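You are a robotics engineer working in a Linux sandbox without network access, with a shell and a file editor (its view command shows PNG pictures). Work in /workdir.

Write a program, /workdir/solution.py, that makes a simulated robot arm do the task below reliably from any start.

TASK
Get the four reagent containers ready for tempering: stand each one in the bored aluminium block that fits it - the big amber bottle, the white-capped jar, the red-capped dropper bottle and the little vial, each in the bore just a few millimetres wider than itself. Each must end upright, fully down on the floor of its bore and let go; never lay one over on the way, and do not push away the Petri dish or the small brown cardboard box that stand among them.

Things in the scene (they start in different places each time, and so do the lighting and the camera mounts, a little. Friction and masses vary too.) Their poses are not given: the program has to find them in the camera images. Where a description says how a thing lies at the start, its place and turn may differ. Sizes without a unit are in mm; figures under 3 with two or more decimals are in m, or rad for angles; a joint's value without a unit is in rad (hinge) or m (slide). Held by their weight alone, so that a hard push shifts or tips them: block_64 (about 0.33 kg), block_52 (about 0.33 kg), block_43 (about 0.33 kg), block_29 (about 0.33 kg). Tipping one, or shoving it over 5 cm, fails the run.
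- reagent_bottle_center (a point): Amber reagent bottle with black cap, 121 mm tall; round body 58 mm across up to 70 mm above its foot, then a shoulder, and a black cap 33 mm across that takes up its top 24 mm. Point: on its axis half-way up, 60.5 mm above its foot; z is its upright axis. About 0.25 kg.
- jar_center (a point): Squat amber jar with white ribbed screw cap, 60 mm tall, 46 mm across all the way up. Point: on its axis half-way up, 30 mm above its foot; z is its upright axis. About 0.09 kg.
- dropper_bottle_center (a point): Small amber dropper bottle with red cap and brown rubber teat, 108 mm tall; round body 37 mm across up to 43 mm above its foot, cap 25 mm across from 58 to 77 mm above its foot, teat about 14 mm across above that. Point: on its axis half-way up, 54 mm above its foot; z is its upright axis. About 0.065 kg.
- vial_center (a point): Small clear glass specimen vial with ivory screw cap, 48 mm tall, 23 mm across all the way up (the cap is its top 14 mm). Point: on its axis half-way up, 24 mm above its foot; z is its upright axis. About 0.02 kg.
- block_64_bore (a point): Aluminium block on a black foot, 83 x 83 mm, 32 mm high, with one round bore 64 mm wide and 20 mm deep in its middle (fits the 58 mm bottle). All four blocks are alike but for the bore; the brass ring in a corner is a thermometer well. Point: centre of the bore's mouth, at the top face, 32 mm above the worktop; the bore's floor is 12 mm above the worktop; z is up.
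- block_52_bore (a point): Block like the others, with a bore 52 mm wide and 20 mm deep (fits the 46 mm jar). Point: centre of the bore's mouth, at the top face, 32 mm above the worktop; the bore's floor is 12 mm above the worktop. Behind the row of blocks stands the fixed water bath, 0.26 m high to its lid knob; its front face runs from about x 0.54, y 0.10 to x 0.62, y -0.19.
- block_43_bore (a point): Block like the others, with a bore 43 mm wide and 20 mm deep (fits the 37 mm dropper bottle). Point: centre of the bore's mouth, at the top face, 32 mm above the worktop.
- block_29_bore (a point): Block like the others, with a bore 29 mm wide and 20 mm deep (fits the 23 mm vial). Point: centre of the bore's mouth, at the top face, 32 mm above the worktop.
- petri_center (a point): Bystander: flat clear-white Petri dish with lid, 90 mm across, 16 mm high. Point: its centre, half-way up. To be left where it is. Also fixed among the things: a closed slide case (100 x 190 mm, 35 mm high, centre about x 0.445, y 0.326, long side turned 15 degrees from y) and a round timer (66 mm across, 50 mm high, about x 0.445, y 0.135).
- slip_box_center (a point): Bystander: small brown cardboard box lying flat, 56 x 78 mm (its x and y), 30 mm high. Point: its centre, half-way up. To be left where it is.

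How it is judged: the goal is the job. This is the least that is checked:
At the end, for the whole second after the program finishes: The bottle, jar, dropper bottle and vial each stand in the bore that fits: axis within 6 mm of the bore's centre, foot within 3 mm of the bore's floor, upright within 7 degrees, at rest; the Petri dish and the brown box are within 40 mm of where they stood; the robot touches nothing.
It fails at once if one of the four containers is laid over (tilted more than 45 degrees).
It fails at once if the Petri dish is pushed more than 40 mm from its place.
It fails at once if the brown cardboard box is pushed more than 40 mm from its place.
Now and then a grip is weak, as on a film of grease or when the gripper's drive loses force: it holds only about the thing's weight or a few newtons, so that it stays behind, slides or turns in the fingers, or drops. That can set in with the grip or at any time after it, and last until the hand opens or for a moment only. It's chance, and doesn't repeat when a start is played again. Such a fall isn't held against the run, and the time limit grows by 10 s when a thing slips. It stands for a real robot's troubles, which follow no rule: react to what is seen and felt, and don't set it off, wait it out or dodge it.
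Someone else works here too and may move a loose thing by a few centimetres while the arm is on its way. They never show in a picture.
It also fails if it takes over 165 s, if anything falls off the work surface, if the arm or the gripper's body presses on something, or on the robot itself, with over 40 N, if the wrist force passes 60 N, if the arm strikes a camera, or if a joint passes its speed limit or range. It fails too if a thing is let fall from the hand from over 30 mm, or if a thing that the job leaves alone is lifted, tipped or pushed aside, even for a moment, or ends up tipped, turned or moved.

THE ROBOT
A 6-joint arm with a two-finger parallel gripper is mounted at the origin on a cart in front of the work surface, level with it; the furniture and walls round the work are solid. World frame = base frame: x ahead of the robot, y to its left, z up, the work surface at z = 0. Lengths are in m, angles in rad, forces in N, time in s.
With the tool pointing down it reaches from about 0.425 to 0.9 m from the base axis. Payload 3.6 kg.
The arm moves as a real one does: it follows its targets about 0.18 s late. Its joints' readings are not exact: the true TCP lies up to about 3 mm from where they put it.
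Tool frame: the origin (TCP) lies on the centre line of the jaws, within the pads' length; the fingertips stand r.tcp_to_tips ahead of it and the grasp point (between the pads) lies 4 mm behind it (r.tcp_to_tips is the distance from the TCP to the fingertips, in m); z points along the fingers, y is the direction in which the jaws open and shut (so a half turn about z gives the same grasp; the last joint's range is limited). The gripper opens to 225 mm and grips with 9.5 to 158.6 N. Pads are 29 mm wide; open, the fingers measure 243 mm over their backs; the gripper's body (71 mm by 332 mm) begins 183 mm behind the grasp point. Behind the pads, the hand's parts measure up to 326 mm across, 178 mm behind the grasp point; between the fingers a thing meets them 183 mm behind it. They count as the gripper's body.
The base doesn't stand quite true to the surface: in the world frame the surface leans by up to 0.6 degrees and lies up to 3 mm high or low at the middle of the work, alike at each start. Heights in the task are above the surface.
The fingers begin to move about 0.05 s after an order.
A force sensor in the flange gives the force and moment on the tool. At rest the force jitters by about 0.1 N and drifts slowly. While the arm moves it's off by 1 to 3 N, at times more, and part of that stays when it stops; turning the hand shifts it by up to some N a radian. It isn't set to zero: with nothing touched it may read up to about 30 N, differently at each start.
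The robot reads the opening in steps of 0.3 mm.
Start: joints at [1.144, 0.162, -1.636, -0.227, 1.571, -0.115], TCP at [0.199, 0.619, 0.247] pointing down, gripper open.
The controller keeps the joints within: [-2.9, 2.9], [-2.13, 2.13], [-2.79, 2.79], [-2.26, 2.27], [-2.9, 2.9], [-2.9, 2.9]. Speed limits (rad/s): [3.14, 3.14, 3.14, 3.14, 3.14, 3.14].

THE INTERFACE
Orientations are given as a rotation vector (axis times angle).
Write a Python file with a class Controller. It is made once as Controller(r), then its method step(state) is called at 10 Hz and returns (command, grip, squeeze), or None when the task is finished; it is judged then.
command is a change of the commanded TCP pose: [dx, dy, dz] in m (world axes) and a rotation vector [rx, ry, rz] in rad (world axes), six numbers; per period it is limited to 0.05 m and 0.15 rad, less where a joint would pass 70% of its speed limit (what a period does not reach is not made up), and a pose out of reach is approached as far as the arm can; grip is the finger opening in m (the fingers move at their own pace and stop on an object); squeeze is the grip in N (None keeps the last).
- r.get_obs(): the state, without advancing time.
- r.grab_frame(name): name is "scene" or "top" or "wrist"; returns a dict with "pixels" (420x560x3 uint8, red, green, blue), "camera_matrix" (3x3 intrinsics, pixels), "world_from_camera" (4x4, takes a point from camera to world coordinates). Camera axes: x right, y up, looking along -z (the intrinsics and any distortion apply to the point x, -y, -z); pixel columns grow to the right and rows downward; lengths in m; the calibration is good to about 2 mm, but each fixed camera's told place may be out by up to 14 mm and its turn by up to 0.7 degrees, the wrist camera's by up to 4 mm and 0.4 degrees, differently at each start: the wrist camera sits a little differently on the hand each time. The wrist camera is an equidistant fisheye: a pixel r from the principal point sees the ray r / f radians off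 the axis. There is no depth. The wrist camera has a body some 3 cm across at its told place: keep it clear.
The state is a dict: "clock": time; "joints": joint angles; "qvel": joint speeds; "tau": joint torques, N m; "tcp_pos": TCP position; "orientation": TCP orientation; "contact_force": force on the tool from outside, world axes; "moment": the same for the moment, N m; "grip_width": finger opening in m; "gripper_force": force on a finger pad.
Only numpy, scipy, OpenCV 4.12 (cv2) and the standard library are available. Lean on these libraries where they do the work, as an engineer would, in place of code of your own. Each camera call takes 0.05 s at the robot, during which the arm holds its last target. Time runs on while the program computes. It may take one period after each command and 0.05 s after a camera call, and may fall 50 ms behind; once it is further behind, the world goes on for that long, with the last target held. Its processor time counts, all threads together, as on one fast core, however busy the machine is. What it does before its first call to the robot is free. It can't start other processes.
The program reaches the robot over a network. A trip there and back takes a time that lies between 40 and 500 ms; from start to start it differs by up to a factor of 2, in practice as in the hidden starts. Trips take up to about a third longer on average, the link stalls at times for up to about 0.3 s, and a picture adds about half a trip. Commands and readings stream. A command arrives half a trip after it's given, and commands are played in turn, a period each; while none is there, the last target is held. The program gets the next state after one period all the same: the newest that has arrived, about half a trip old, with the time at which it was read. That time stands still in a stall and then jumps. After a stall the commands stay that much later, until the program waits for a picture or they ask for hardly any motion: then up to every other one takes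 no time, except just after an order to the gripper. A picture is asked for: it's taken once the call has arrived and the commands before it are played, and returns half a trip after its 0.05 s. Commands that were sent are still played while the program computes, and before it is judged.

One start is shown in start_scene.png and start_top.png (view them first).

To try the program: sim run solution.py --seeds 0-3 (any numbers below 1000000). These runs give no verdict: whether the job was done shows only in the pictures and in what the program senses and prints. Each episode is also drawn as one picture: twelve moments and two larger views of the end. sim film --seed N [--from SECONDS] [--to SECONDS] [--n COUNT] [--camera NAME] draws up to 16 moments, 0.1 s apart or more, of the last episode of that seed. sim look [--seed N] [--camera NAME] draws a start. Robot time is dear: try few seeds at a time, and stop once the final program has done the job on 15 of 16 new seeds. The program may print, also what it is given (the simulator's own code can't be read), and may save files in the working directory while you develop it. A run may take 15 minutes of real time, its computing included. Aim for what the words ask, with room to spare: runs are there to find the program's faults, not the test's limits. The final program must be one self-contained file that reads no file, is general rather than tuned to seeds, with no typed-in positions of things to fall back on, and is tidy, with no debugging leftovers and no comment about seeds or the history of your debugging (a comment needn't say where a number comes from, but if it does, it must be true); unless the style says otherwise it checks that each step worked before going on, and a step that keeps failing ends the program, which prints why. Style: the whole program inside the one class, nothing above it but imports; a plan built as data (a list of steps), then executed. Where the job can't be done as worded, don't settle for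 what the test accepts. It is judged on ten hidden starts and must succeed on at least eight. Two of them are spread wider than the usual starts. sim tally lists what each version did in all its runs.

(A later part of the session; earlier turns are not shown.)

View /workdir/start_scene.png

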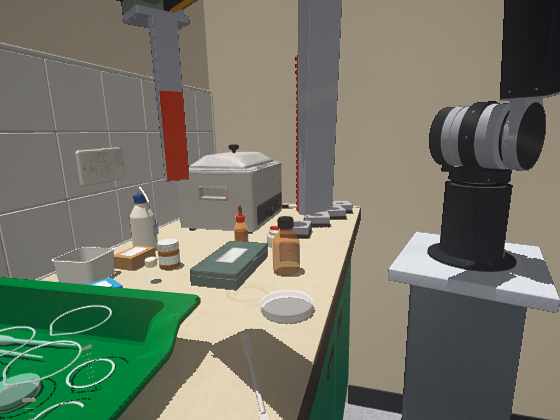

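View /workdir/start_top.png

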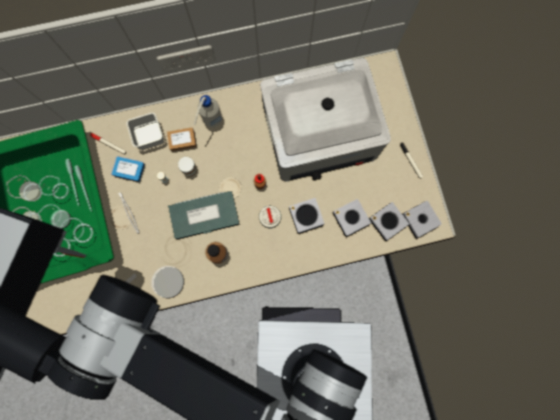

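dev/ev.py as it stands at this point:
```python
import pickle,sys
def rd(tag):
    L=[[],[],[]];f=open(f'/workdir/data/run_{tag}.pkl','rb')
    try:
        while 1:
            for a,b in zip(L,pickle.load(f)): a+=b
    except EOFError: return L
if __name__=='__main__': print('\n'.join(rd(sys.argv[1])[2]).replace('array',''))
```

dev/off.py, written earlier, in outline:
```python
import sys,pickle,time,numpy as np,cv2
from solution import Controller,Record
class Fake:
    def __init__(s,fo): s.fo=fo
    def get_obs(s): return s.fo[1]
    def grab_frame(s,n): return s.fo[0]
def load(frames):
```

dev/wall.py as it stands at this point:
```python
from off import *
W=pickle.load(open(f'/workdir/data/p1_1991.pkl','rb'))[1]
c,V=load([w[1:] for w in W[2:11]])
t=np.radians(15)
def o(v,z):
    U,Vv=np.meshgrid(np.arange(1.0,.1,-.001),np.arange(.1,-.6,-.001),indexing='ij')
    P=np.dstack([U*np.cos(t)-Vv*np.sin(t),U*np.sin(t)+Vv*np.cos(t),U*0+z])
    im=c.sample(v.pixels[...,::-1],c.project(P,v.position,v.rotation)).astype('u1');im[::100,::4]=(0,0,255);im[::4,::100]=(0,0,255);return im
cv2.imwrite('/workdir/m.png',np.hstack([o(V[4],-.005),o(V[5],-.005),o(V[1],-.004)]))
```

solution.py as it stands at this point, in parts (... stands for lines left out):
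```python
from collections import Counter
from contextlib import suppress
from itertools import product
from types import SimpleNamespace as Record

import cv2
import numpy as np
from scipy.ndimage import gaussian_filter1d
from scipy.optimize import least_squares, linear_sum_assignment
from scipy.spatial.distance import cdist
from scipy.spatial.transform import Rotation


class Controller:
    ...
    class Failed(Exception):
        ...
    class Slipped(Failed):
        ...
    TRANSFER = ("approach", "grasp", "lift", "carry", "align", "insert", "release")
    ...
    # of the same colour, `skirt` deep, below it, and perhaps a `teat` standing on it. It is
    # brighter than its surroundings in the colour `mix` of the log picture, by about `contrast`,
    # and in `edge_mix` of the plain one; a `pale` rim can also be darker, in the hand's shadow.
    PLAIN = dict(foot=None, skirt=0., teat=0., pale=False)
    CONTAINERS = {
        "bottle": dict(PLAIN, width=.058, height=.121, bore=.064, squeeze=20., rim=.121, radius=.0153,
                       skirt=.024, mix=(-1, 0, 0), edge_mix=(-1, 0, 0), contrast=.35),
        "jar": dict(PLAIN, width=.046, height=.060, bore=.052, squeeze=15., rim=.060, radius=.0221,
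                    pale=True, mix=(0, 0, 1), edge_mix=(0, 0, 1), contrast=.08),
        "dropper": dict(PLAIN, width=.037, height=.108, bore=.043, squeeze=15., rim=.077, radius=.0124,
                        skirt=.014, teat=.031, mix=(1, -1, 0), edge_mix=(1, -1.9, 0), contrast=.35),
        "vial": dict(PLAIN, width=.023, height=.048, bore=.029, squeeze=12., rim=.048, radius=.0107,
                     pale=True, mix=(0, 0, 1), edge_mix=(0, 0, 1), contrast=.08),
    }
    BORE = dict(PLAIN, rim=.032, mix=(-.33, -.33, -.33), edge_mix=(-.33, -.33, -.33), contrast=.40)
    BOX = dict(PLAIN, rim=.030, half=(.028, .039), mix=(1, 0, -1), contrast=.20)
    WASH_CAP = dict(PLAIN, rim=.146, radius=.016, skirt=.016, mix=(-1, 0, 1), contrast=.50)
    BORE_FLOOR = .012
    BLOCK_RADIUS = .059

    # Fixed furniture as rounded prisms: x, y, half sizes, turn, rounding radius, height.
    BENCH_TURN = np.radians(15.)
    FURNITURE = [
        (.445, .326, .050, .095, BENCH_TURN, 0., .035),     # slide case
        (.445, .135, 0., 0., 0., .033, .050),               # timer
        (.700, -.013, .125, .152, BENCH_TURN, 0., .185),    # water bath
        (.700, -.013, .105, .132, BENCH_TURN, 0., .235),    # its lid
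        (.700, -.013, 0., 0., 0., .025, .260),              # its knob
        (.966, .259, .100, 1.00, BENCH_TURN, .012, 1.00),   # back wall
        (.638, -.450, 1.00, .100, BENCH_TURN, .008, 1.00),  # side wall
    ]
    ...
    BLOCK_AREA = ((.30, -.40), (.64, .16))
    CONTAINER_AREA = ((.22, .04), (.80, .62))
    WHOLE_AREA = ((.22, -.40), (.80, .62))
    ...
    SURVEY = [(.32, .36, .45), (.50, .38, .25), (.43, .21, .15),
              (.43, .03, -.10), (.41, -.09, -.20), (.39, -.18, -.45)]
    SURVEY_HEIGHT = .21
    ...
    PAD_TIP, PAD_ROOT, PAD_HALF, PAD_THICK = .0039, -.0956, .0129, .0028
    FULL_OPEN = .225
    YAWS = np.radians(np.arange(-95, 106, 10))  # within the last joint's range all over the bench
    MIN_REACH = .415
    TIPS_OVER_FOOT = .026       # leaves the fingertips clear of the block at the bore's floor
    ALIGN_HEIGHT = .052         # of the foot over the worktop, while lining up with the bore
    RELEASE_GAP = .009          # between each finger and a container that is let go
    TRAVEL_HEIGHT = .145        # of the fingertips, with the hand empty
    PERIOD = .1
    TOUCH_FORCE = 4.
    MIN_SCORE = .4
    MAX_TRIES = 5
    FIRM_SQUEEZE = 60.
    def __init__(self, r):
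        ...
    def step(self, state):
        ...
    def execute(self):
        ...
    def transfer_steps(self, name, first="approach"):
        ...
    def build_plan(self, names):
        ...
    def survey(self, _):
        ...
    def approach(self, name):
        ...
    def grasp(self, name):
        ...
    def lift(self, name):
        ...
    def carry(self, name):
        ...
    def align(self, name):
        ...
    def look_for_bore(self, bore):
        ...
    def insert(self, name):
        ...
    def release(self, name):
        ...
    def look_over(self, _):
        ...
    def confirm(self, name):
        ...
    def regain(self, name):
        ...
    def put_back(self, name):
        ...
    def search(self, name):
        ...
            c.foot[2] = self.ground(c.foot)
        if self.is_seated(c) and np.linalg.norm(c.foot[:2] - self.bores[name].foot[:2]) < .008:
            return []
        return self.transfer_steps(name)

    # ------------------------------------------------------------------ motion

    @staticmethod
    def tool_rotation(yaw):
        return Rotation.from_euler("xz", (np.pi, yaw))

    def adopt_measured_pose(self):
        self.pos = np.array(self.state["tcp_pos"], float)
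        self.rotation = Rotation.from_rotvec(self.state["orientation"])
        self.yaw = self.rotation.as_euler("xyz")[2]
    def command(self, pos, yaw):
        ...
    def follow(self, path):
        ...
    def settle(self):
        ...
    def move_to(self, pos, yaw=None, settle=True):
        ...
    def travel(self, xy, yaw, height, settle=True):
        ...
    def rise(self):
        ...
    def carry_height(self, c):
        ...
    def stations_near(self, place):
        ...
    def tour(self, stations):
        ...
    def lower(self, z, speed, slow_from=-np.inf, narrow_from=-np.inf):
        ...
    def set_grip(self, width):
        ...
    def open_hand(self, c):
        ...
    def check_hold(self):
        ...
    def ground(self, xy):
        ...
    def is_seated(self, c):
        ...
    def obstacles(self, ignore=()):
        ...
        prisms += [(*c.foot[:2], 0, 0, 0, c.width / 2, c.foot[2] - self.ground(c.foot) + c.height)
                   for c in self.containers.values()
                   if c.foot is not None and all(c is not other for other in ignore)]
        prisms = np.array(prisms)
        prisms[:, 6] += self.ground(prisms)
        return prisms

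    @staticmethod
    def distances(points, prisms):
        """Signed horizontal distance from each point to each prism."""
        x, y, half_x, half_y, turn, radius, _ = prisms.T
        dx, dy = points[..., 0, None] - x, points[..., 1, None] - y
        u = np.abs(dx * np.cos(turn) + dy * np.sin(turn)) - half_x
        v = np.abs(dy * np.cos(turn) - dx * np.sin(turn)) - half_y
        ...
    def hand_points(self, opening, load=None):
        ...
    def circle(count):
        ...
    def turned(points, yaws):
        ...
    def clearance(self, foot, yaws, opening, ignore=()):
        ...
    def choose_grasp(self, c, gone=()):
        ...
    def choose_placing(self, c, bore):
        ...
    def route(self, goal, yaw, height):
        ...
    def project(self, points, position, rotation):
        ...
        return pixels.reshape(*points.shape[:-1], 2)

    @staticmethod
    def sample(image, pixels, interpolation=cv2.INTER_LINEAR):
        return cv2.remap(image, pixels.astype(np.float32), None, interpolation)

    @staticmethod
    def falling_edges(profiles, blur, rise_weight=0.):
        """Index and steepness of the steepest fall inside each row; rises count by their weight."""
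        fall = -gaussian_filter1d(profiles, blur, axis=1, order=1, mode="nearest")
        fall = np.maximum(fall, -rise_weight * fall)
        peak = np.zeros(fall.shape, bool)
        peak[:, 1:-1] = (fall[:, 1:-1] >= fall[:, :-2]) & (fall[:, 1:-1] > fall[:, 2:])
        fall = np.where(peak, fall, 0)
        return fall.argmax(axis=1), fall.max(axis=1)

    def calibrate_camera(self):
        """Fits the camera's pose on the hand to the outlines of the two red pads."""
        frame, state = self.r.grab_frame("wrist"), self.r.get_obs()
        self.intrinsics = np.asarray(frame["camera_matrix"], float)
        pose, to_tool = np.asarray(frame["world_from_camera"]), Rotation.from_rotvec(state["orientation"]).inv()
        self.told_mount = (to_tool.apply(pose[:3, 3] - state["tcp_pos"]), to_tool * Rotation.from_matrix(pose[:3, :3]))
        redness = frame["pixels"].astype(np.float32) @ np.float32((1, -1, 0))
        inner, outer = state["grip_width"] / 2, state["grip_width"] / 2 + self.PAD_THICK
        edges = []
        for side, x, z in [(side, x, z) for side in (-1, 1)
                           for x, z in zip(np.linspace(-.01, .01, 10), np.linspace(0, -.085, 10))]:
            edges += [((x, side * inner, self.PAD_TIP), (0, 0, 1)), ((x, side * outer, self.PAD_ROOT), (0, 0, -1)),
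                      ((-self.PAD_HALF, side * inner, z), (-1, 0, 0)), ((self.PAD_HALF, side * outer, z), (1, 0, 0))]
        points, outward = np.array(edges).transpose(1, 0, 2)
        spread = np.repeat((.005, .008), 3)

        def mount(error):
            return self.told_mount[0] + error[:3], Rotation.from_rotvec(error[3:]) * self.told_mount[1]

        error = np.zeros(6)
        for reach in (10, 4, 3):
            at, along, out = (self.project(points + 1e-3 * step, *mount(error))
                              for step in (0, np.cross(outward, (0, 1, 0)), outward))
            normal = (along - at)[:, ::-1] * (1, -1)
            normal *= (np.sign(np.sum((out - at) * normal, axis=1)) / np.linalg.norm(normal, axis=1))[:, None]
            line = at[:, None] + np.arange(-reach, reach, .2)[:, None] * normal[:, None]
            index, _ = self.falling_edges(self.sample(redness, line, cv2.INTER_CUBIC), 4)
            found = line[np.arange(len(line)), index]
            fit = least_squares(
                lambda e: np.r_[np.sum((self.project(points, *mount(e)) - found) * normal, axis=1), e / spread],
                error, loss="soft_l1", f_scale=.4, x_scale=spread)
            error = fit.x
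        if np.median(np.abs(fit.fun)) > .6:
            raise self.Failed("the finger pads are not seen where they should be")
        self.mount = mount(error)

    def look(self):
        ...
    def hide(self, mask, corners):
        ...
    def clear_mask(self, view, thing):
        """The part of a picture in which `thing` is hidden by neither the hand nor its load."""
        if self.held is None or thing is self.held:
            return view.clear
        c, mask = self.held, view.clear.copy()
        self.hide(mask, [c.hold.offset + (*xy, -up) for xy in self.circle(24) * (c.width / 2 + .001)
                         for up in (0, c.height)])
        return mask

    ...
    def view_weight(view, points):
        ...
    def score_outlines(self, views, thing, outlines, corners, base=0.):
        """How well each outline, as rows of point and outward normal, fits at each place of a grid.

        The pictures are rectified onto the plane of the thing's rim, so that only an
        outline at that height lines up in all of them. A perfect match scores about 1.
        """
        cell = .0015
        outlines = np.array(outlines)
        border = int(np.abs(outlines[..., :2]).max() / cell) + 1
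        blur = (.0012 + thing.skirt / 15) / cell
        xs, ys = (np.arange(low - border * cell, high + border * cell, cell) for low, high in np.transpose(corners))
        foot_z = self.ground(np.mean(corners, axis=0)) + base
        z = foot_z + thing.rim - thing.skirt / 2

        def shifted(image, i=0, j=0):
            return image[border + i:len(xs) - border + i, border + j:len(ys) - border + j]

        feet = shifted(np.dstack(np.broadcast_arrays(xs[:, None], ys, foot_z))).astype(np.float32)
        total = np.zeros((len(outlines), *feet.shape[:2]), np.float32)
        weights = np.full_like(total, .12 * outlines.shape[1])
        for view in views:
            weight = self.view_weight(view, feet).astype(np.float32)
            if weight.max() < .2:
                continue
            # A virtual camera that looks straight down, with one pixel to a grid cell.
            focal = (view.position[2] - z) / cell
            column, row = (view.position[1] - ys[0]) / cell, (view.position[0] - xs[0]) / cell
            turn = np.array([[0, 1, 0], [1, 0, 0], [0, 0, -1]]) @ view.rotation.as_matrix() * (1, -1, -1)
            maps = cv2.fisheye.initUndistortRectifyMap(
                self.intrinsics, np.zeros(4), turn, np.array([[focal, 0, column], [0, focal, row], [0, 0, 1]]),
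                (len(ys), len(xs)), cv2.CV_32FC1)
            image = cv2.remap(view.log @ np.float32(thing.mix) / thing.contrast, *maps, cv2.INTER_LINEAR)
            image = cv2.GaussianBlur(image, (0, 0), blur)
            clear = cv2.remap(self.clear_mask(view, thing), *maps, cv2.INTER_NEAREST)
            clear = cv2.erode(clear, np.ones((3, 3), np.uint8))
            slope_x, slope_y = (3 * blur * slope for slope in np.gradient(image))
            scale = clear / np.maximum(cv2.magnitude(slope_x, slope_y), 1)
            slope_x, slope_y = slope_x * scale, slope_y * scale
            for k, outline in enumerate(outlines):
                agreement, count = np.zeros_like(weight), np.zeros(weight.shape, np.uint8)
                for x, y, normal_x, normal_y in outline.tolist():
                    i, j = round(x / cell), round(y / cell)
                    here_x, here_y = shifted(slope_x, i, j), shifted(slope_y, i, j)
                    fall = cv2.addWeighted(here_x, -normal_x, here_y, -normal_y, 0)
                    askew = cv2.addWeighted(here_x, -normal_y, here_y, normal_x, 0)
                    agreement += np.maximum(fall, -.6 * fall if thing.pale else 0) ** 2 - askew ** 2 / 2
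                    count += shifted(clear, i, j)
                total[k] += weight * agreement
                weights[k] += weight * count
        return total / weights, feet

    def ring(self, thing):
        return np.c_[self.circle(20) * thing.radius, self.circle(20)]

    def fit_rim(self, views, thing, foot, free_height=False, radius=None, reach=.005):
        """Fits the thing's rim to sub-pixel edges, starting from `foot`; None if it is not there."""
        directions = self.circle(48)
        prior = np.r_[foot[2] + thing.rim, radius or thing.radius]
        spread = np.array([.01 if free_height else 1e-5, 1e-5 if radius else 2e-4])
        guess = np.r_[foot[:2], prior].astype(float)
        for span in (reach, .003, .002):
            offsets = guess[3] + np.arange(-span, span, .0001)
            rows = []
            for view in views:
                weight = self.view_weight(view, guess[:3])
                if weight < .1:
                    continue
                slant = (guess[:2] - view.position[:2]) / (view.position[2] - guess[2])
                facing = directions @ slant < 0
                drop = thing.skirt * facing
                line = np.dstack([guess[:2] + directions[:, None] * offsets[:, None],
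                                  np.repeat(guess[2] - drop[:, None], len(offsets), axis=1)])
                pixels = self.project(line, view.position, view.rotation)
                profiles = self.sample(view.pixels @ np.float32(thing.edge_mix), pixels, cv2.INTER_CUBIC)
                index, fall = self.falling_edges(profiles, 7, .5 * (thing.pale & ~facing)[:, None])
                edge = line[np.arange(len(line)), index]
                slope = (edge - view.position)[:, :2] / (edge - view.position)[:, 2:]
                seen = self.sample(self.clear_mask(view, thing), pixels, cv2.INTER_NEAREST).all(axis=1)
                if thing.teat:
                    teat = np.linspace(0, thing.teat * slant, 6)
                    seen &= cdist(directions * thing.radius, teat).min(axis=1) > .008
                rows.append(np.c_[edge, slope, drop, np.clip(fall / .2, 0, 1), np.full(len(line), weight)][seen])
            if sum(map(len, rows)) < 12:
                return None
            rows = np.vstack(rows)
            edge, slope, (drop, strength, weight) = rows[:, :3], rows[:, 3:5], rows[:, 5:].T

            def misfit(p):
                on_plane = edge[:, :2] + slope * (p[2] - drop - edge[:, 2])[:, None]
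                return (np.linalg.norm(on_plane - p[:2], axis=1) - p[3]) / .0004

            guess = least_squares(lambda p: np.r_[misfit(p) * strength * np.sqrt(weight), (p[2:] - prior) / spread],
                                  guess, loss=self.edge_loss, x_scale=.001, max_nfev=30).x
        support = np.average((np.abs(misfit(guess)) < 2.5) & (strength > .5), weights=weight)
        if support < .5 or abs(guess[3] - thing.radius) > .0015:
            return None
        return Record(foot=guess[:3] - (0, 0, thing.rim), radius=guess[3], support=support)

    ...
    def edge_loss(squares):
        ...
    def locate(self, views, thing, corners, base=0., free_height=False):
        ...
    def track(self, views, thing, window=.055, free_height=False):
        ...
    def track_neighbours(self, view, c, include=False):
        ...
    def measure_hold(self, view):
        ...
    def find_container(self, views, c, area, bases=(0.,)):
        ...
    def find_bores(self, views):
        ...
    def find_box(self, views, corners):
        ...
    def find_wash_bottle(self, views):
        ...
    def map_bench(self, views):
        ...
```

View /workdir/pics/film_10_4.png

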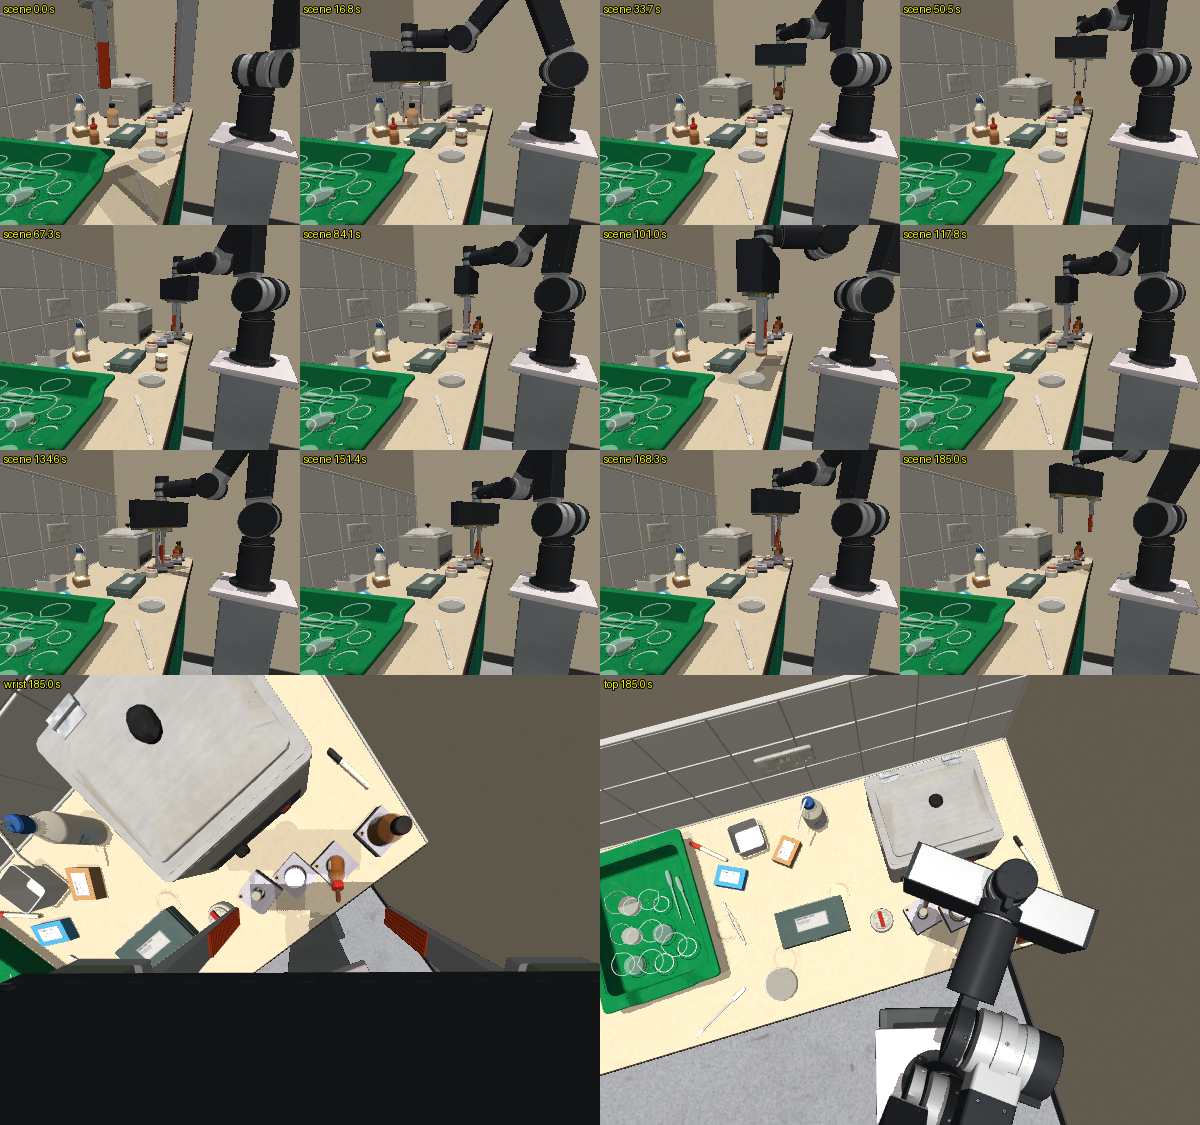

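```bash
cd /workdir; cat > dev/crop.py <<'E'
from ev import *;import numpy as np,cv2
im=[]
for a in sys.argv[1:]:
    t,ids=a.split(':');F=rd(t)[1]
    for i in ids.split(','):
        x=cv2.resize(F[int(i)][0]['pixels'][165:315,222:372,::-1],None,fx=3,fy=3,interpolation=2);cv2.putText(x,f'{t}:{i}',(5,20),0,.7,(0,255,0),2);im.append(x)
while len(im)%4: im.append(im[0]*0)
cv2.imwrite('/workdir/m.png',np.vstack([np.hstack(im[i:i+4]) for i in range(0,len(im),4)]))
E
python3 dev/crop.py 6229:44,45,46,47,50,52,66,41,42,21 15477:14,34
```

View /workdir/m.png

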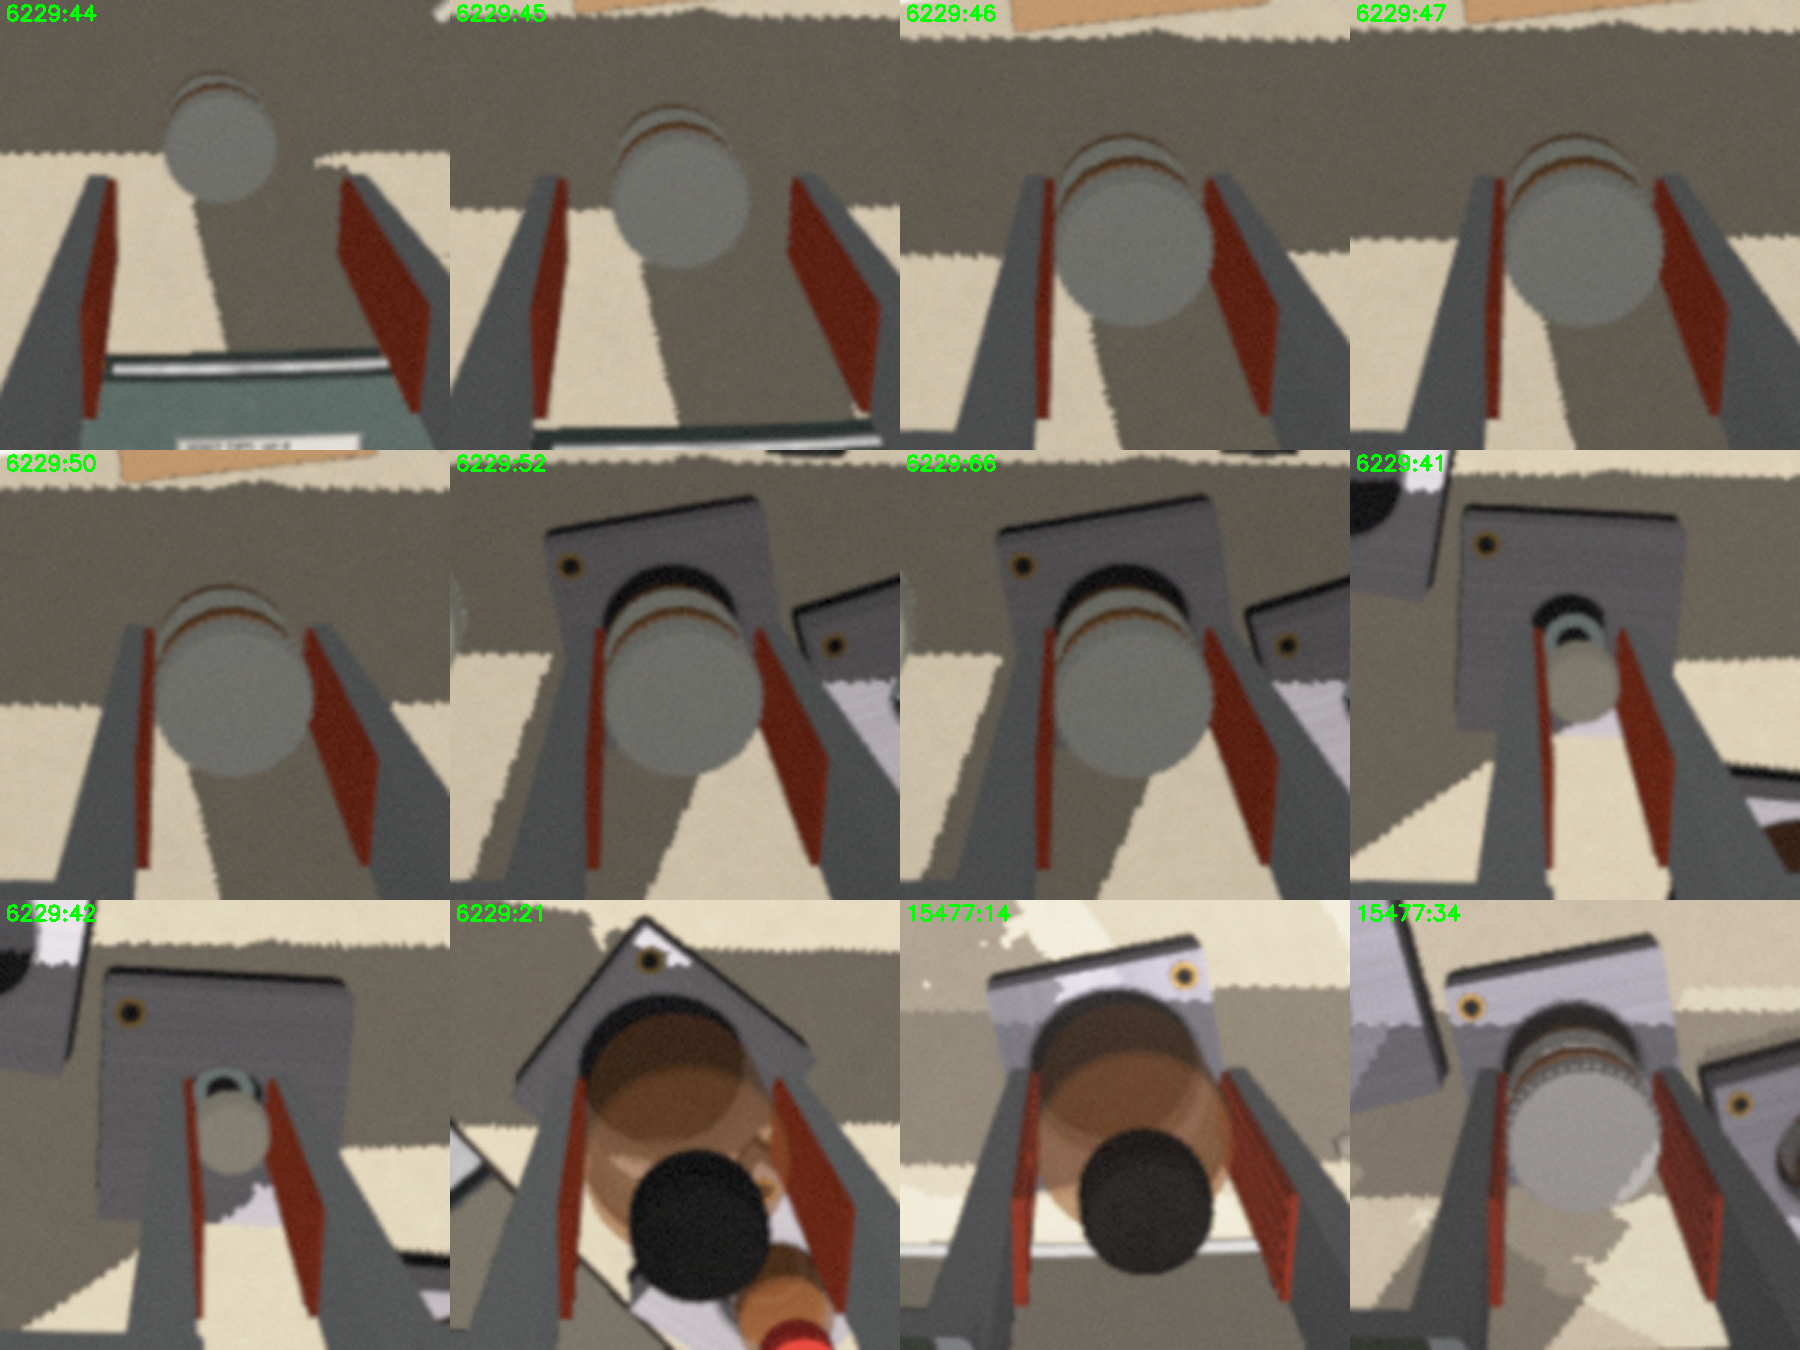

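```bash
cd /workdir; python3 - <<'E'
exec(open('dev/ed.py').read())
cut("    def fit_rim(","    @staticmethod\n    def edge_loss",'''    def rim_edges(self, view, thing, centre, reach):
        """Sub-pixel edges near a rim, and near the lower end of its wall where that is in sight.

        Returns rows of (x, y, z, sight line's slope in x and y, strength, spoke), with z raised
        to the rim's level, and the number of spokes along which the rim can be seen.
        """
        directions = self.circle(48)
        slant = (centre[:2] - view.position[:2]) / (view.position[2] - centre[2])
        facing = directions @ slant < 0
        walled = np.flatnonzero(facing if thing.skirt else ~facing)
        spoke = np.r_[np.arange(len(directions)), walled]
        drop = np.r_[np.zeros(len(directions)), np.full(len(walled), thing.skirt or thing.depth)]
        radii = thing.radius + np.linspace(-reach, reach, 2 * round(reach / .0001) + 1)
        line = np.dstack([centre[:2] + directions[spoke, None] * radii[:, None],
                          np.repeat(centre[2] - drop[:, None], len(radii), axis=1)])
        pixels = self.project(line, view.position, view.rotation)
        clear = minimum_filter1d(self.sample(self.clear_mask(view, thing), pixels, cv2.INTER_NEAREST), 15) > 0
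        if thing.teat:
            teat = np.linspace(0, thing.teat * slant, 6)
            clear &= cdist(directions[spoke] * thing.radius, teat).min(axis=1, keepdims=True) > .008
        profiles = self.sample(view.pixels @ np.float32(thing.edge_mix), pixels, cv2.INTER_CUBIC)
        may_rise = thing.pale & ((drop > 0) | ~facing[spoke])
        fall = self.falling_edges(profiles, 7, .6 * may_rise[:, None]) * clear
        row, column = np.nonzero(fall > np.maximum(.1, fall.max(axis=1, keepdims=True) / 4))
        sight = line[row, column] - view.position
        edges = np.c_[line[row, column, :2], np.full(len(row), centre[2]), sight[:, :2] / sight[:, 2:],
                      np.minimum(fall[row, column] / .3, 1), spoke[row]]
        return edges, len(set(spoke[clear[:, len(radii) // 2]]))

    def fit_rim(self, views, thing, foot, free_height=False, radius=None):
        """Fits the thing's rim to the edges within some millimetres of `foot`; None if it is not there."""
        prior = np.array([foot[2] + thing.rim, radius or thing.radius], float)
        spread = np.array([.01 if free_height else 1e-5, 1e-5 if radius else 2e-4])
        guess = np.r_[foot[:2], prior]
        views = [view for view in views if self.view_weight(view, guess[:3]) > .1]
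        weights = np.array([self.view_weight(view, guess[:3]) for view in views])

        def misfit(p, edges):
            on_plane = edges[:, :2] + edges[:, 3:5] * (p[..., 2, None, None] - edges[:, 2:3])
            return np.linalg.norm(on_plane - p[..., None, :2], axis=-1) - p[..., 3, None]

        for voting in (True, False):
            found = [self.rim_edges(view, thing, guess[:3], .007 if voting else .003) for view in views]
            if sum(len(edges) for edges, _ in found) < 8:
                return None
            edges = np.vstack([edges for edges, _ in found])
            trust = edges[:, 5] * np.repeat(weights, [len(edges) for edges, _ in found])
            if voting:
                steps = np.arange(-.005, .0051, .001)
                trials = guess + np.array(list(product(steps, steps, steps[::2] * 2 if free_height else [0], [0])))
                guess = trials[(np.exp(-(misfit(trials, edges) / .001) ** 2) @ trust).argmax()]
            scale = np.sqrt(trust) * (np.abs(misfit(guess, edges)) < .0015) / .0004
            guess = least_squares(lambda p: np.r_[misfit(p, edges) * scale, (p[2:] - prior) / spread],
                                  guess, loss=self.edge_loss, x_scale=.001, max_nfev=20).x
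        hits = [len(set(edges[np.abs(misfit(guess, edges)) < .001, 6])) for edges, _ in found]
        visible = [count for _, count in found]
        support = weights @ np.minimum(hits, visible) / max(weights @ visible, 1)
        if sum(hits) < 10 or support < .55 or abs(guess[3] - thing.radius) > .0012:
            return None
        return Record(foot=guess[:3] - (0, 0, thing.rim), radius=guess[3], support=support)

''')
cut("    def falling_edges(","    def calibrate_camera",'''    def falling_edges(profiles, blur, rise_weight=0.):
        """The steepness of each row where it falls most steeply, else zero; rises count by their weight."""
        fall = -gaussian_filter1d(profiles, blur, axis=1, order=1, mode="nearest")
        fall = np.maximum(fall, -rise_weight * fall)
        peak = np.zeros(fall.shape, bool)
        peak[:, 1:-1] = (fall[:, 1:-1] >= fall[:, :-2]) & (fall[:, 1:-1] > fall[:, 2:])
        return np.where(peak, fall, 0)

''')
rep("index, _ = self.falling_edges(self.sample(redness, line, cv2.INTER_CUBIC), 4)","index = self.falling_edges(self.sample(redness, line, cv2.INTER_CUBIC), 4).argmax(axis=1)")
rep("import gaussian_filter1d","import gaussian_filter1d, minimum_filter1d")
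rep("BORE = dict(PLAIN, rim=.032,","BORE = dict(PLAIN, rim=.032, depth=.020,")
rep("radius=.0221,\n                    pale","radius=.0223,\n                    skirt=.013, pale")
rep("radius=.0107,\n                     pale","radius=.0108,\n                     skirt=.014, pale")
rep("skirt=.014, teat","skirt=.019, teat")
rep("self.circle(24) * (c.width / 2 + .001)","self.circle(24) * c.width / 2")
save()
E
cat > dev/replay.py <<'E'
from off import *
from ev import rd
import re
def fmt(f,th,ref): return 'None' if f is None else '%s r%.2f s%.2f'%((f.foot-ref)*1e3,(f.radius-th.radius)*1e3,f.support)
for tag in sys.argv[2:]:
    log,F,ev=rd(tag);c,V=load([f[:2] for f in F]);V=[None]+V
    print('==',tag)
    if 's' in sys.argv[1]: report(c,V[1:7])
    else: c.map_bench(V[1:7])
    seen={}
    for i,(f,o,cur,held) in enumerate(F):
        if i==0: continue
        v=V[i]
        if held and 'h' in sys.argv[1]:
            seen[cur]=seen.get(cur,0)+1
            if seen[cur]>2: continue
            th=c.containers[held[0]];th.hold=Record(offset=held[1]);c.held=th
            ref=v.tcp+v.tool.apply([0,0,.0345]);fit=c.fit_rim([v],th,v.tcp+v.tool.apply(held[1]))
            s='%d %s %s'%(i,cur,fit and '%s r%.2f s%.2f'%(v.tool.inv().apply(fit.foot-v.tcp)*1e3,(fit.radius-th.radius)*1e3,fit.support))
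            if cur[0]=='align': b=c.bores[held[0]];s+=' | bore '+fmt(c.fit_rim([v],b,b.foot),b,b.foot)
            print(s);c.held=None
    L=[V[i] for i,f in enumerate(F) if f[2][0] in('look_over','inspect')][:3]
    if L:
        for n,th in c.containers.items():
            ref=c.bores[n].foot+(0,0,.012);print('seated',n,fmt(c.fit_rim(L,th,ref,True),th,ref))
E
python3 dev/replay.py sh 1991 6229 15477 511 3059 | sed 's/np.float64//g; s/array//'
```

```text
== 1991
cpu 5.73172127 plane [-3.8  0.7  3.5] box [ 0.7  0.4 -0. ] 45.0 [ 748.   320.5    0.   712.5  334.1 2775.1]
bottle's bore   0.84 next 0.29 [ 429.  -293.5] [ 487.5 -107.5] (([ 429.3, -294.2,   -5.3]), (-0.02), (0.93))
jar's bore      0.88 next 0.41 [ 483.  -101.5] [ 427.5 -286. ] (([ 482.1, -100.9,   -4.9]), (-0.18), (0.83))
dropper's bore  0.83 next 0.46 [466.5  -2.5] [486.  -98.5] (([465.8,  -2.6,  -2.1]), (-0.08), (0.67))
vial's bore     0.85 next 0.39 [ 420. -193.] [462.   -5.5] (([ 419.4, -193.6,   -5.7]), (0.1), (0.89))
bottle          0.84 next 0.46 [562.  341.5] [766. 481.] (([562.9, 341.9,  -3.8]), (-0.1), (0.67))
jar             0.89 next 0.51 [529. 463.] [568. 535.] (([529.3, 461.4,  -3.5]), (-0.44), (0.77))
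dropper         0.60 next 0.28 [658.  212.5] [572.5 532. ] (([654.6, 213.8,  -0.7]), (0.33), (0.68))
vial            0.59 next 0.51 [344.5 235. ] [425.5 355. ] (([346.8, 238.5,  -1.8]), (-0.1), (0.72))
8 ('grasp', 'bottle') [ 0.3  0.  34. ] r-0.33 s0.88
9 ('lift', 'bottle') [ 0.2 -0.1 34.6] r-0.39 s0.98
10 ('align', 'bottle') [ 0.1  0.1 35.1] r-0.28 s0.98 | bore [-1.6 -0.8 -0. ] r-0.14 s0.95
11 ('insert', 'bottle') [-0.1 -0.3 35. ] r-0.24 s1.00
15 ('grasp', 'vial') [ 0.1  0.1 34. ] r0.03 s0.69
19 ('grasp', 'vial') [-0.3 -0.1 34. ] r0.07 s0.79
24 ('lift', 'vial') [-0.2 -0.1 34.6] r-0.01 s0.79
25 ('align', 'vial') [-0.3 -0.  34.6] r0.08 s0.79 | bore [-0.5  0.3 -0. ] r-0.10 s0.96
26 ('insert', 'vial') [-0.2  0.  34.7] r0.18 s0.82
30 ('grasp', 'jar') [ 0.4 -0.4 34. ] r-0.30 s0.92
31 ('lift', 'jar') [ 0.  -0.2 34.6] r-0.36 s1.00
32 ('align', 'jar') [-0.1 -0.3 34.6] r-0.26 s0.94 | bore [ 0.2 -0.9 -0. ] r-0.11 s0.92
33 ('insert', 'jar') [-0.2 -0.2 34.4] r-0.42 s0.94
37 ('grasp', 'dropper') [ 1.  -0.1 34. ] r0.00 s1.00
38 ('lift', 'dropper') [ 0.8 -0.1 34.6] r-0.01 s0.97
39 ('align', 'dropper') [ 0.8 -0.1 34.6] r-0.04 s1.00 | bore [ 1.4 -0.  -0. ] r-0.12 s1.00
40 ('insert', 'dropper') [ 0.7  0.  34.5] r-0.05 s1.00
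seated bottle [ 1.3 -0.8  0.7] r-0.00 s0.76
seated jar [ 1.7 -0.5  0.7] r-0.31 s0.84
seated dropper [ 3.6 -0.3 -1.8] r0.70 s0.99
seated vial [ 1.6 -0.1  0.7] r-0.13 s0.89
== 6229
cpu 4.7177448989999995 plane [ -3.3 -13.1   6.7] box [ 0.7  0.4 -0. ] 14.999999999999998 [ 746.5  320.5    0.   711.   334.1 2775.1]
bottle's bore   0.79 next 0.32 [ 436.5 -215.5] [471.  35.] (([ 435.1, -216.1,   -6.8]), (-0.29), (0.92))
jar's bore      0.79 next 0.53 [474.  26.] [ 432.  -209.5] (([472.3,  27.1,  -5. ]), (-0.2), (0.65))
dropper's bore  0.91 next 0.63 [ 438.  -311.5] [472.5  24.5] (([ 437.2, -312.4,   -4.6]), (0.01), (0.9))
vial's bore     0.68 next 0.42 [474. -76.] [ 442.5 -307. ] (([474.7, -76.7,  -5. ]), (-0.37), (0.8))
bottle          0.69 next 0.46 [587.5 272.5] [763.  482.5] (([586.8, 271.8,   1.7]), (-0.02), (0.6))
jar             0.89 next 0.48 [599.5 397. ] [682.  413.5] (([599.9, 395. ,  -4.3]), (-0.28), (0.69))
dropper         0.80 next 0.29 [319.  362.5] [569.5 533.5] (([317.7, 361. ,  -4.4]), (0.27), (0.87))
vial            0.78 next 0.50 [485.5 487. ] [425.5 355. ] (([484.9, 485. ,  -1.5]), (-0.07), (0.82))
9 ('grasp', 'dropper') [-0.9 -0.2 34. ] r-0.16 s0.97
10 ('lift', 'dropper') [ 6.1 -1.4 34.6] r0.06 s0.68
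13 ('grasp', 'dropper') [-0.7 -0.1 34. ] r-0.23 s0.97
14 ('lift', 'dropper') [-0.9 -0.1 34.6] r-0.20 s0.97
15 ('align', 'dropper') [-0.9 -0.2 34.7] r-0.24 s0.97 | bore [-1.9 -2.5 -0. ] r-0.10 s1.00
16 ('insert', 'dropper') [-1.1 -0.2 35. ] r-0.07 s1.00
19 ('grasp', 'bottle') [ 0.7 -0.3 34. ] r-0.17 s0.90
20 ('lift', 'bottle') [ 0.8 -0.2 34.6] r0.02 s0.75
21 ('align', 'bottle') [-0.1  0.  34.9] r-0.24 s0.98 | bore [-1.6 -1.  -0. ] r-0.07 s1.00
22 ('align', 'bottle') [ 0.3 -0.1 34.7] r-0.17 s0.94 | bore [-2.   0.5 -0. ] r-0.24 s0.96
23 ('carry', 'bottle') [ 0.  -0.1 34.7] r-0.28 s0.98
24 ('carry', 'bottle') [ 0.  -0.  34.7] r-0.27 s1.00
32 ('grasp', 'bottle') [ 0.8 -0.2 34. ] r-0.05 s0.77
33 ('lift', 'bottle') [ 0.3 -0.  34.6] r-0.20 s0.88
35 ('insert', 'bottle') [-0.3 -0.4 34.8] r-0.26 s1.00
39 ('grasp', 'vial') [-0.2 -0.1 34. ] r0.11 s0.77
40 ('lift', 'vial') [-0.4 -0.3 34.6] r0.07 s0.74
41 ('align', 'vial') [-0.6 -0.6 35. ] r0.08 s0.74 | bore [-1.5 -1.  -0. ] r-0.06 s0.96
42 ('insert', 'vial') [-0.8  0.  34.9] r0.08 s0.77
46 ('grasp', 'jar') [-0.6 -0.3 34. ] r-0.07 s0.92
47 ('lift', 'jar') [-0.8 -0.2 34.6] r0.01 s0.92
50 ('grasp', 'jar') [-0.7 -0.2 34. ] r0.01 s0.92
51 ('lift', 'jar') [-0.8 -0.2 34.6] r0.05 s0.90
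52 ('align', 'jar') [-1.  -0.3 35. ] r0.00 s0.90 | bore [-0.1 -1.3 -0. ] r-0.06 s1.00
53 ('align', 'jar') [-1.2 -0.5 34.8] r-0.02 s0.95 | bore [ 0.7 -0.2  0. ] r0.34 s0.94
54 ('carry', 'jar') [-1.1 -0.3 34.8] r0.06 s0.92
55 ('carry', 'jar') [-1.  -0.5 34.5] r-0.02 s0.95
== 15477
cpu 4.824921767999999 plane [-5.  -8.2  2.4] box [ 0.6  0.4 -0. ] 59.99999999999999 [ 746.5  320.5    0.   711.   334.1 2775.1]
bottle's bore   0.93 next 0.30 [ 475.5 -296.5] [454.5 -85. ] (([ 475. , -297.4,   -5.7]), (-0.11), (0.95))
jar's bore      0.93 next 0.40 [460.5 -77.5] [ 480. -292.] (([459.1, -78.4,  -4.3]), (0.01), (0.86))
dropper's bore  0.94 next 0.47 [ 451.5 -185.5] [463.5 -76. ] (([ 450.9, -185.3,   -4.5]), (-0.03), (0.9))
vial's bore     0.85 next 0.40 [456.  20.] [ 448.5 -178. ] (([455.1,  20.3,  -2.6]), (0.14), (0.71))
bottle          0.81 next 0.50 [610.  236.5] [709.  350.5] (([609.8, 237.3,  -0.1]), (0.13), (0.61))
jar             0.82 next 0.50 [292. 307.] [451. 304.] (([297. , 306.8,  -1.9]), (-0.15), (0.78))
dropper         0.85 next 0.29 [524.5 437.5] [569.5 535. ] (([523.4, 437.3,  -5.8]), (0.57), (0.87))
vial            0.56 next 0.51 [424.  470.5] [424.  356.5] (([425.1, 468.2,  -2.1]), (-0.56), (0.77))
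9 ('grasp', 'bottle') [ 0.3 -0.1 34. ] r-0.24 s1.00
10 ('lift', 'bottle') [ 6.  -1.3 34.6] r-0.05 s0.67
12 ('grasp', 'bottle') [ 0.6 -0.2 34. ] r-0.28 s1.00
13 ('lift', 'bottle') [ 0.4 -0.3 34.6] r-0.24 s1.00
14 ('align', 'bottle') [ 5.  -1.2 34.8] r-0.11 s0.63 | bore [-1.  -2.2 -0. ] r-0.08 s0.95
15 ('align', 'bottle') [ 0.  -0.1 43.2] r-0.12 s1.00 | bore [-1.7 -2.  -0. ] r-0.05 s1.00
16 ('carry', 'bottle') [ 0.  -0.2 43.2] r-0.20 s0.98
17 ('carry', 'bottle') [ 0.1 -0.1 43. ] r-0.07 s0.98
21 ('insert', 'bottle') [ 0.  -0.4 43.1] r-0.25 s0.98
25 ('grasp', 'dropper') [ 0.1 -0.3 34. ] r-0.07 s1.00
26 ('lift', 'dropper') [-0.3 -0.3 34.6] r-0.09 s1.00
27 ('align', 'dropper') [-0.2 -0.3 34.8] r-0.02 s1.00 | bore [-0.4 -1.3 -0. ] r-0.09 s0.91
28 ('insert', 'dropper') [-0.7 -0.2 35.3] r-0.06 s1.00
32 ('grasp', 'jar') [ 0.3 -0.4 34. ] r-0.53 s0.94
33 ('lift', 'jar') [ 0.1 -0.2 34.6] r-0.46 s0.92
34 ('align', 'jar') [ 0.2 -0.3 34.6] r-0.48 s0.86 | bore [ 0.4 -1.3  0. ] r0.02 s0.96
35 ('align', 'jar') [-0.  -0.1 34.8] r-0.40 s0.94 | bore [ 0.2 -0.3 -0. ] r-0.05 s0.98
36 ('carry', 'jar') [ 0.2 -0.2 34.8] r-0.48 s0.86
37 ('carry', 'jar') [ 0.  -0.2 34.9] r-0.43 s0.92
46 ('grasp', 'jar') [ 0.5 -0.2 34. ] r-0.47 s0.92
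47 ('lift', 'jar') [ 0.3 -0.2 34.6] r-0.49 s0.97
49 ('insert', 'jar') [-0.3 -0.2 35. ] r-0.29 s0.83
53 ('grasp', 'vial') [ 0.5 -0.2 34. ] r0.09 s0.88
54 ('lift', 'vial') [ 0.3 -0.2 34.6] r0.10 s0.91
55 ('align', 'vial') [ 0.2 -0.1 34.8] r-0.01 s0.81 | bore [ 1.6 -0.2 -0. ] r-0.09 s1.00
56 ('insert', 'vial') [ 0.1 -0.1 34.9] r0.03 s0.84
65 ('grasp', 'dropper') [ 2.1 -0.7 34. ] r-0.05 s0.89
66 ('lift', 'dropper') [ 1.9 -0.7 34.6] r-0.05 s0.86
67 ('align', 'dropper') [ 1.5 -0.8 34.9] r-0.09 s0.80 | bore [-0.2 -0.7 -0. ] r-0.11 s1.00
68 ('insert', 'dropper') [-0.7 -0.4 34.8] r-0.30 s1.00
71 ('carry', 'dropper') [ 0.2 -0.5 33.8] r-0.31 s0.97
72 ('carry', 'dropper') [ 2.  -0.8 34.2] r-0.09 s0.86
seated bottle [ 1.4 -0.2  4.5] r0.18 s0.77
seated jar [ 0.8 -0.4  1.3] r-0.19 s0.78
seated dropper [ 0.8 -1.6 12.3] r0.54 s0.77
seated vial [1.7 0.2 0.5] r-0.21 s0.89
== 511
cpu 4.325403922 plane [-4.1 -8.3  1.5] box [ 0.7  0.4 -0. ] 45.0 [ 746.5  320.5    0.   711.8  336.  2722.7]
bottle's bore   0.81 next 0.31 [ 448.5 -194.5] [ 453.  -302.5] (([ 447.6, -194.9,   -3.2]), (-0.58), (0.88))
jar's bore      0.79 next 0.52 [ 459. -295.] [ 451.5 -190. ] (([ 458.1, -296.4,   -6.6]), (-0.32), (0.85))
dropper's bore  0.84 next 0.75 [459.   15.5] [ 459. -292.] (([457.4,  14.8,  -3.3]), (0.07), (0.75))
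vial's bore     0.80 next 0.47 [453. -88.] [462.  20.] (([451. , -88. ,  -2.8]), (-0.09), (0.8))
bottle          0.77 next 0.50 [650.5 217. ] [709.  350.5] (([651.7, 216.7,  -3.5]), (-0.35), (0.59))
jar             0.89 next 0.52 [539.5 361. ] [568. 538.] (([541.7, 359.4,  -5. ]), (-0.15), (0.71))
dropper         0.82 next 0.30 [428.5 470.5] [569.5 533.5] (([429.6, 469. ,   3. ]), (0.56), (0.8))
vial            0.74 next 0.51 [322. 367.] [433. 148.] (([326.1, 366.3,  -3. ]), (-0.26), (0.88))
9 ('grasp', 'jar') [ 0.1 -0.5 34. ] r-0.33 s0.92
10 ('lift', 'jar') [-0.1 -0.4 34.6] r-0.32 s0.92
11 ('align', 'jar') [-0.1 -0.4 34.7] r-0.28 s0.97 | bore [-1.6 -1.  -0. ] r-0.04 s1.00
12 ('insert', 'jar') [-0.2 -0.5 34.8] r-0.27 s0.94
16 ('grasp', 'bottle') [ 0.7 -0.4 34. ] r-0.25 s0.96
17 ('lift', 'bottle') [ 0.4 -0.1 34.5] r-0.28 s1.00
18 ('align', 'bottle') [ 0.  -0.2 34.9] r-0.23 s0.96 | bore [-0.6 -1.5 -0. ] r-0.15 s0.95
19 ('align', 'bottle') [-0.8 -0.4 34.5] r0.12 s0.73 | bore [-1.7 -1.3 -0. ] r-0.42 s1.00
20 ('carry', 'bottle') [ 0.3 -0.2 34.5] r-0.26 s0.92
21 ('insert', 'bottle') [ 0.2 -0.5 34.5] r-0.28 s0.96
25 ('grasp', 'vial') [ 0.1 -0.6 34. ] r0.11 s0.79
26 ('lift', 'vial') [ 0.1 -0.4 34.5] r0.11 s0.76
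27 ('align', 'vial') [-0.2 -0.5 35. ] r0.19 s0.82 | bore [ 0.3 -0.5  0. ] r0.05 s0.96
28 ('insert', 'vial') [-0.2 -0.4 34.9] r0.10 s0.85
32 ('grasp', 'dropper') [-0.1 -0.2 34. ] r-0.10 s1.00
33 ('lift', 'dropper') [-0.5 -0.2 34.6] r-0.11 s1.00
34 ('align', 'dropper') [-0.5 -0.3 34.7] r-0.15 s1.00 | bore [ 0.9 -0.6 -0. ] r-0.15 s0.96
35 ('insert', 'dropper') [-0.5 -0.1 34.7] r-0.12 s1.00
seated bottle [ 1.3 -1.2  2.9] r0.44 s0.79
seated jar [ 1.2  0.1 -1.6] r-0.08 s0.84
seated dropper [ 0.7 -0.4  0.2] r0.45 s0.89
seated vial [1.1 0.4 1.5] r-0.08 s0.81
== 3059
cpu 4.4240115200000005 plane [-4.1  5.7  2.3] box [ 0.7  0.4 -0. ] 14.999999999999998 [ 746.5  320.5    0.   711.   334.1 2775.1]
bottle's bore   0.95 next 0.33 [ 411. -142.] [427.5  21.5] (([ 409.5, -141.6,   -4. ]), (0.01), (0.87))
jar's bore      0.94 next 0.48 [432.  14.] [ 417.  -143.5] (([431.2,  13.8,  -3.4]), (0.05), (0.82))
dropper's bore  0.95 next 0.57 [ 516. -100.] [436.5  12.5] (([515.1, -99.8,  -4.4]), (0.34), (0.91))
vial's bore     0.94 next 0.40 [ 525. -202.] [442.5   9.5] (([ 524.7, -201.6,   -5.2]), (0.34), (0.95))
bottle          0.88 next 0.53 [565. 352.] [712. 352.] (([566.1, 352. ,  -4.2]), (-0.31), (0.72))
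jar             0.80 next 0.49 [491.5 490. ] [451. 304.] (([490.7, 487.3,  -5.1]), (0.1), (0.82))
dropper         0.85 next 0.31 [278.5 350.5] [569.5 533.5] (([278.1, 349.9,  -5.3]), (-0.03), (0.87))
vial            0.56 next 0.52 [616. 274.] [227.5 356.5] (([611.8, 275. ,  -1.6]), (-0.08), (0.72))
9 ('grasp', 'vial') [-0.  -0.1 34. ] r-0.03 s0.90
10 ('lift', 'vial') [-0.  -0.2 34.5] r-0.12 s0.87
11 ('align', 'vial') [-0.4 -0.1 35.1] r0.01 s0.97 | bore [-0.9 -1.3  0. ] r0.18 s0.95
12 ('insert', 'vial') [-0.4 -0.2 34.9] r-0.00 s0.90
15 ('grasp', 'bottle') [-0.4 -0.3 34. ] r-0.14 s0.97
16 ('lift', 'bottle') [-0.6 -0.2 34.5] r-0.12 s0.89
17 ('align', 'bottle') [-0.6 -0.1 34.5] r-0.16 s1.00 | bore [-0.5 -0.4 -0. ] r-0.12 s1.00
18 ('align', 'bottle') [-0.8  0.1 34.8] r0.02 s0.95 | bore [-1.1 -0.3  0. ] r0.06 s0.96
19 ('carry', 'bottle') [-0.8 -0.1 34.8] r-0.15 s1.00
20 ('insert', 'bottle') [-0.9 -0.3 34.9] r-0.13 s1.00
24 ('grasp', 'dropper') [-0.8 -0.3 34. ] r-0.13 s1.00
25 ('lift', 'dropper') [-1.  -0.2 34.5] r-0.12 s0.97
26 ('align', 'dropper') [-1.1 -0.2 34.9] r-0.17 s1.00 | bore [ 0.  -1.1 -0. ] r-0.03 s1.00
27 ('insert', 'dropper') [-1.3 -0.2 35. ] r-0.18 s1.00
31 ('grasp', 'jar') [ 0.1 -0.2 34. ] r-0.38 s0.94
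32 ('lift', 'jar') [-0.  -0.1 34.5] r-0.31 s0.94
33 ('align', 'jar') [-0.2 -0.2 34.7] r-0.25 s0.92 | bore [ 0.2 -0.5 -0. ] r-0.02 s1.00
34 ('insert', 'jar') [-0.1 -0.3 34.6] r-0.27 s0.94
seated bottle [ 1.3 -0.1 -0.1] r-0.10 s0.89
seated jar [0.4 0.1 2.3] r-0.33 s0.84
seated dropper [ 1.2 -0.1 10.1] r0.61 s0.79
seated vial [1.1 0.6 0.6] r0.23 s0.77
```

```bash
cd /workdir; python3 - <<'E'
exec(open('dev/ed.py').read())
cut("        walled = np.flatnonzero(","        radii = thing.radius",'''        spoke, drop = np.arange(len(directions)), thing.skirt * facing
        if thing.pale and thing.skirt * np.linalg.norm(slant) > .002:
            spoke, drop = np.r_[spoke, spoke[facing]], np.r_[drop, np.zeros(facing.sum())]
        elif thing.pale:
            drop = drop / 2
''')
rep('''        profiles = self.sample(view.pixels @ np.float32(thing.edge_mix), pixels, cv2.INTER_CUBIC)
''','''        colours = self.sample(view.pixels, pixels, cv2.INTER_CUBIC)
        if sum(thing.mix) == 0:     # a hue, which the logarithm frees from shading
            colours = 80 * np.log(np.maximum(colours, 0) + 10)
        profiles = colours @ np.float32(thing.mix)
''')
import re
s=re.sub(r" edge_mix=\([^)]*\),","",s)
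rep("rim=.032, depth=.020,","rim=.032,")
rep('''        blur = (.0012 + thing.skirt / 15) / cell
''','''        skirt = 0 if thing.pale else thing.skirt
        blur = (.0012 + skirt / 15) / cell
''')
rep("z = foot_z + thing.rim - thing.skirt / 2","z = foot_z + thing.rim - skirt / 2")
save()
E
cat > dev/tune.py <<'E'
from off import *
from ev import rd
D=[]
for tag in '1991 6229 15477 511 3059'.split():
    log,F,ev=rd(tag);c,V=load([f[:2] for f in F]);t=time.process_time();c.map_bench(V[:6]);print(tag,c.plane*1e3,time.process_time()-t)
    c.plane=np.array([-.0039,.0011,.0038])
    D.append((c,V[:6],[V[i-1] for i,f in enumerate(F) if f[2][0] in('look_over','inspect')][:3]))
def run(name,bore=False,**k):
    o=[];rr=[];ss=[]
    for c,S,L in D:
        th=(c.bores if bore else c.containers)[name];th.__dict__.update(k)
        for V,ref in((S,np.r_[th.foot[:2],c.ground(th.foot)]),(L if not bore else [],np.r_[c.bores[name].foot[:2]+(.001,0),c.ground(c.bores[name].foot)+.012])):
            if V:
                f=c.fit_rim(V,th,ref,True);o.append(np.nan if f is None else (f.foot[2]-ref[2])*1e3)
                if f: rr.append(f.radius*1e3);ss.append(f.support)
    print(name,bore,k,np.array(o),'r %.2f s %.2f min %.2f'%(np.mean(rr),np.mean(ss),min(ss)))
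for n in D[0][0].bores: run(n,True)
for sk in(.024,.021,.018): run('bottle',skirt=sk)
for sk in(.019,.017,.015): run('dropper',skirt=sk)
for sk in(.015,.013,.011): run('jar',skirt=sk)
for sk in(.014,.012): run('vial',skirt=sk)
import cProfile,pstats;c,S,L=D[0];cProfile.run('c.map_bench(S)','/tmp/p');pstats.Stats('/tmp/p').sort_stats('cumtime').print_stats(12)
E
python3 dev/tune.py | cut -c1-170
```

```text
Traceback (most recent call last):
  File "/workdir/dev/tune.py", line 5, in <module>
    log,F,ev=rd(tag);c,V=load([f[:2] for f in F]);t=time.process_time();c.map_bench(V[:6]);print(tag,c.plane*1e3,time.process_time()-t)
                                                                        ~~~~~~~~~~~^^^^^^^
  File "/workdir/solution.py", line 922, in map_bench
    raise self.Failed(f"the {c.name} is not seen")
solution.Controller.Failed: the dropper is not seen
```

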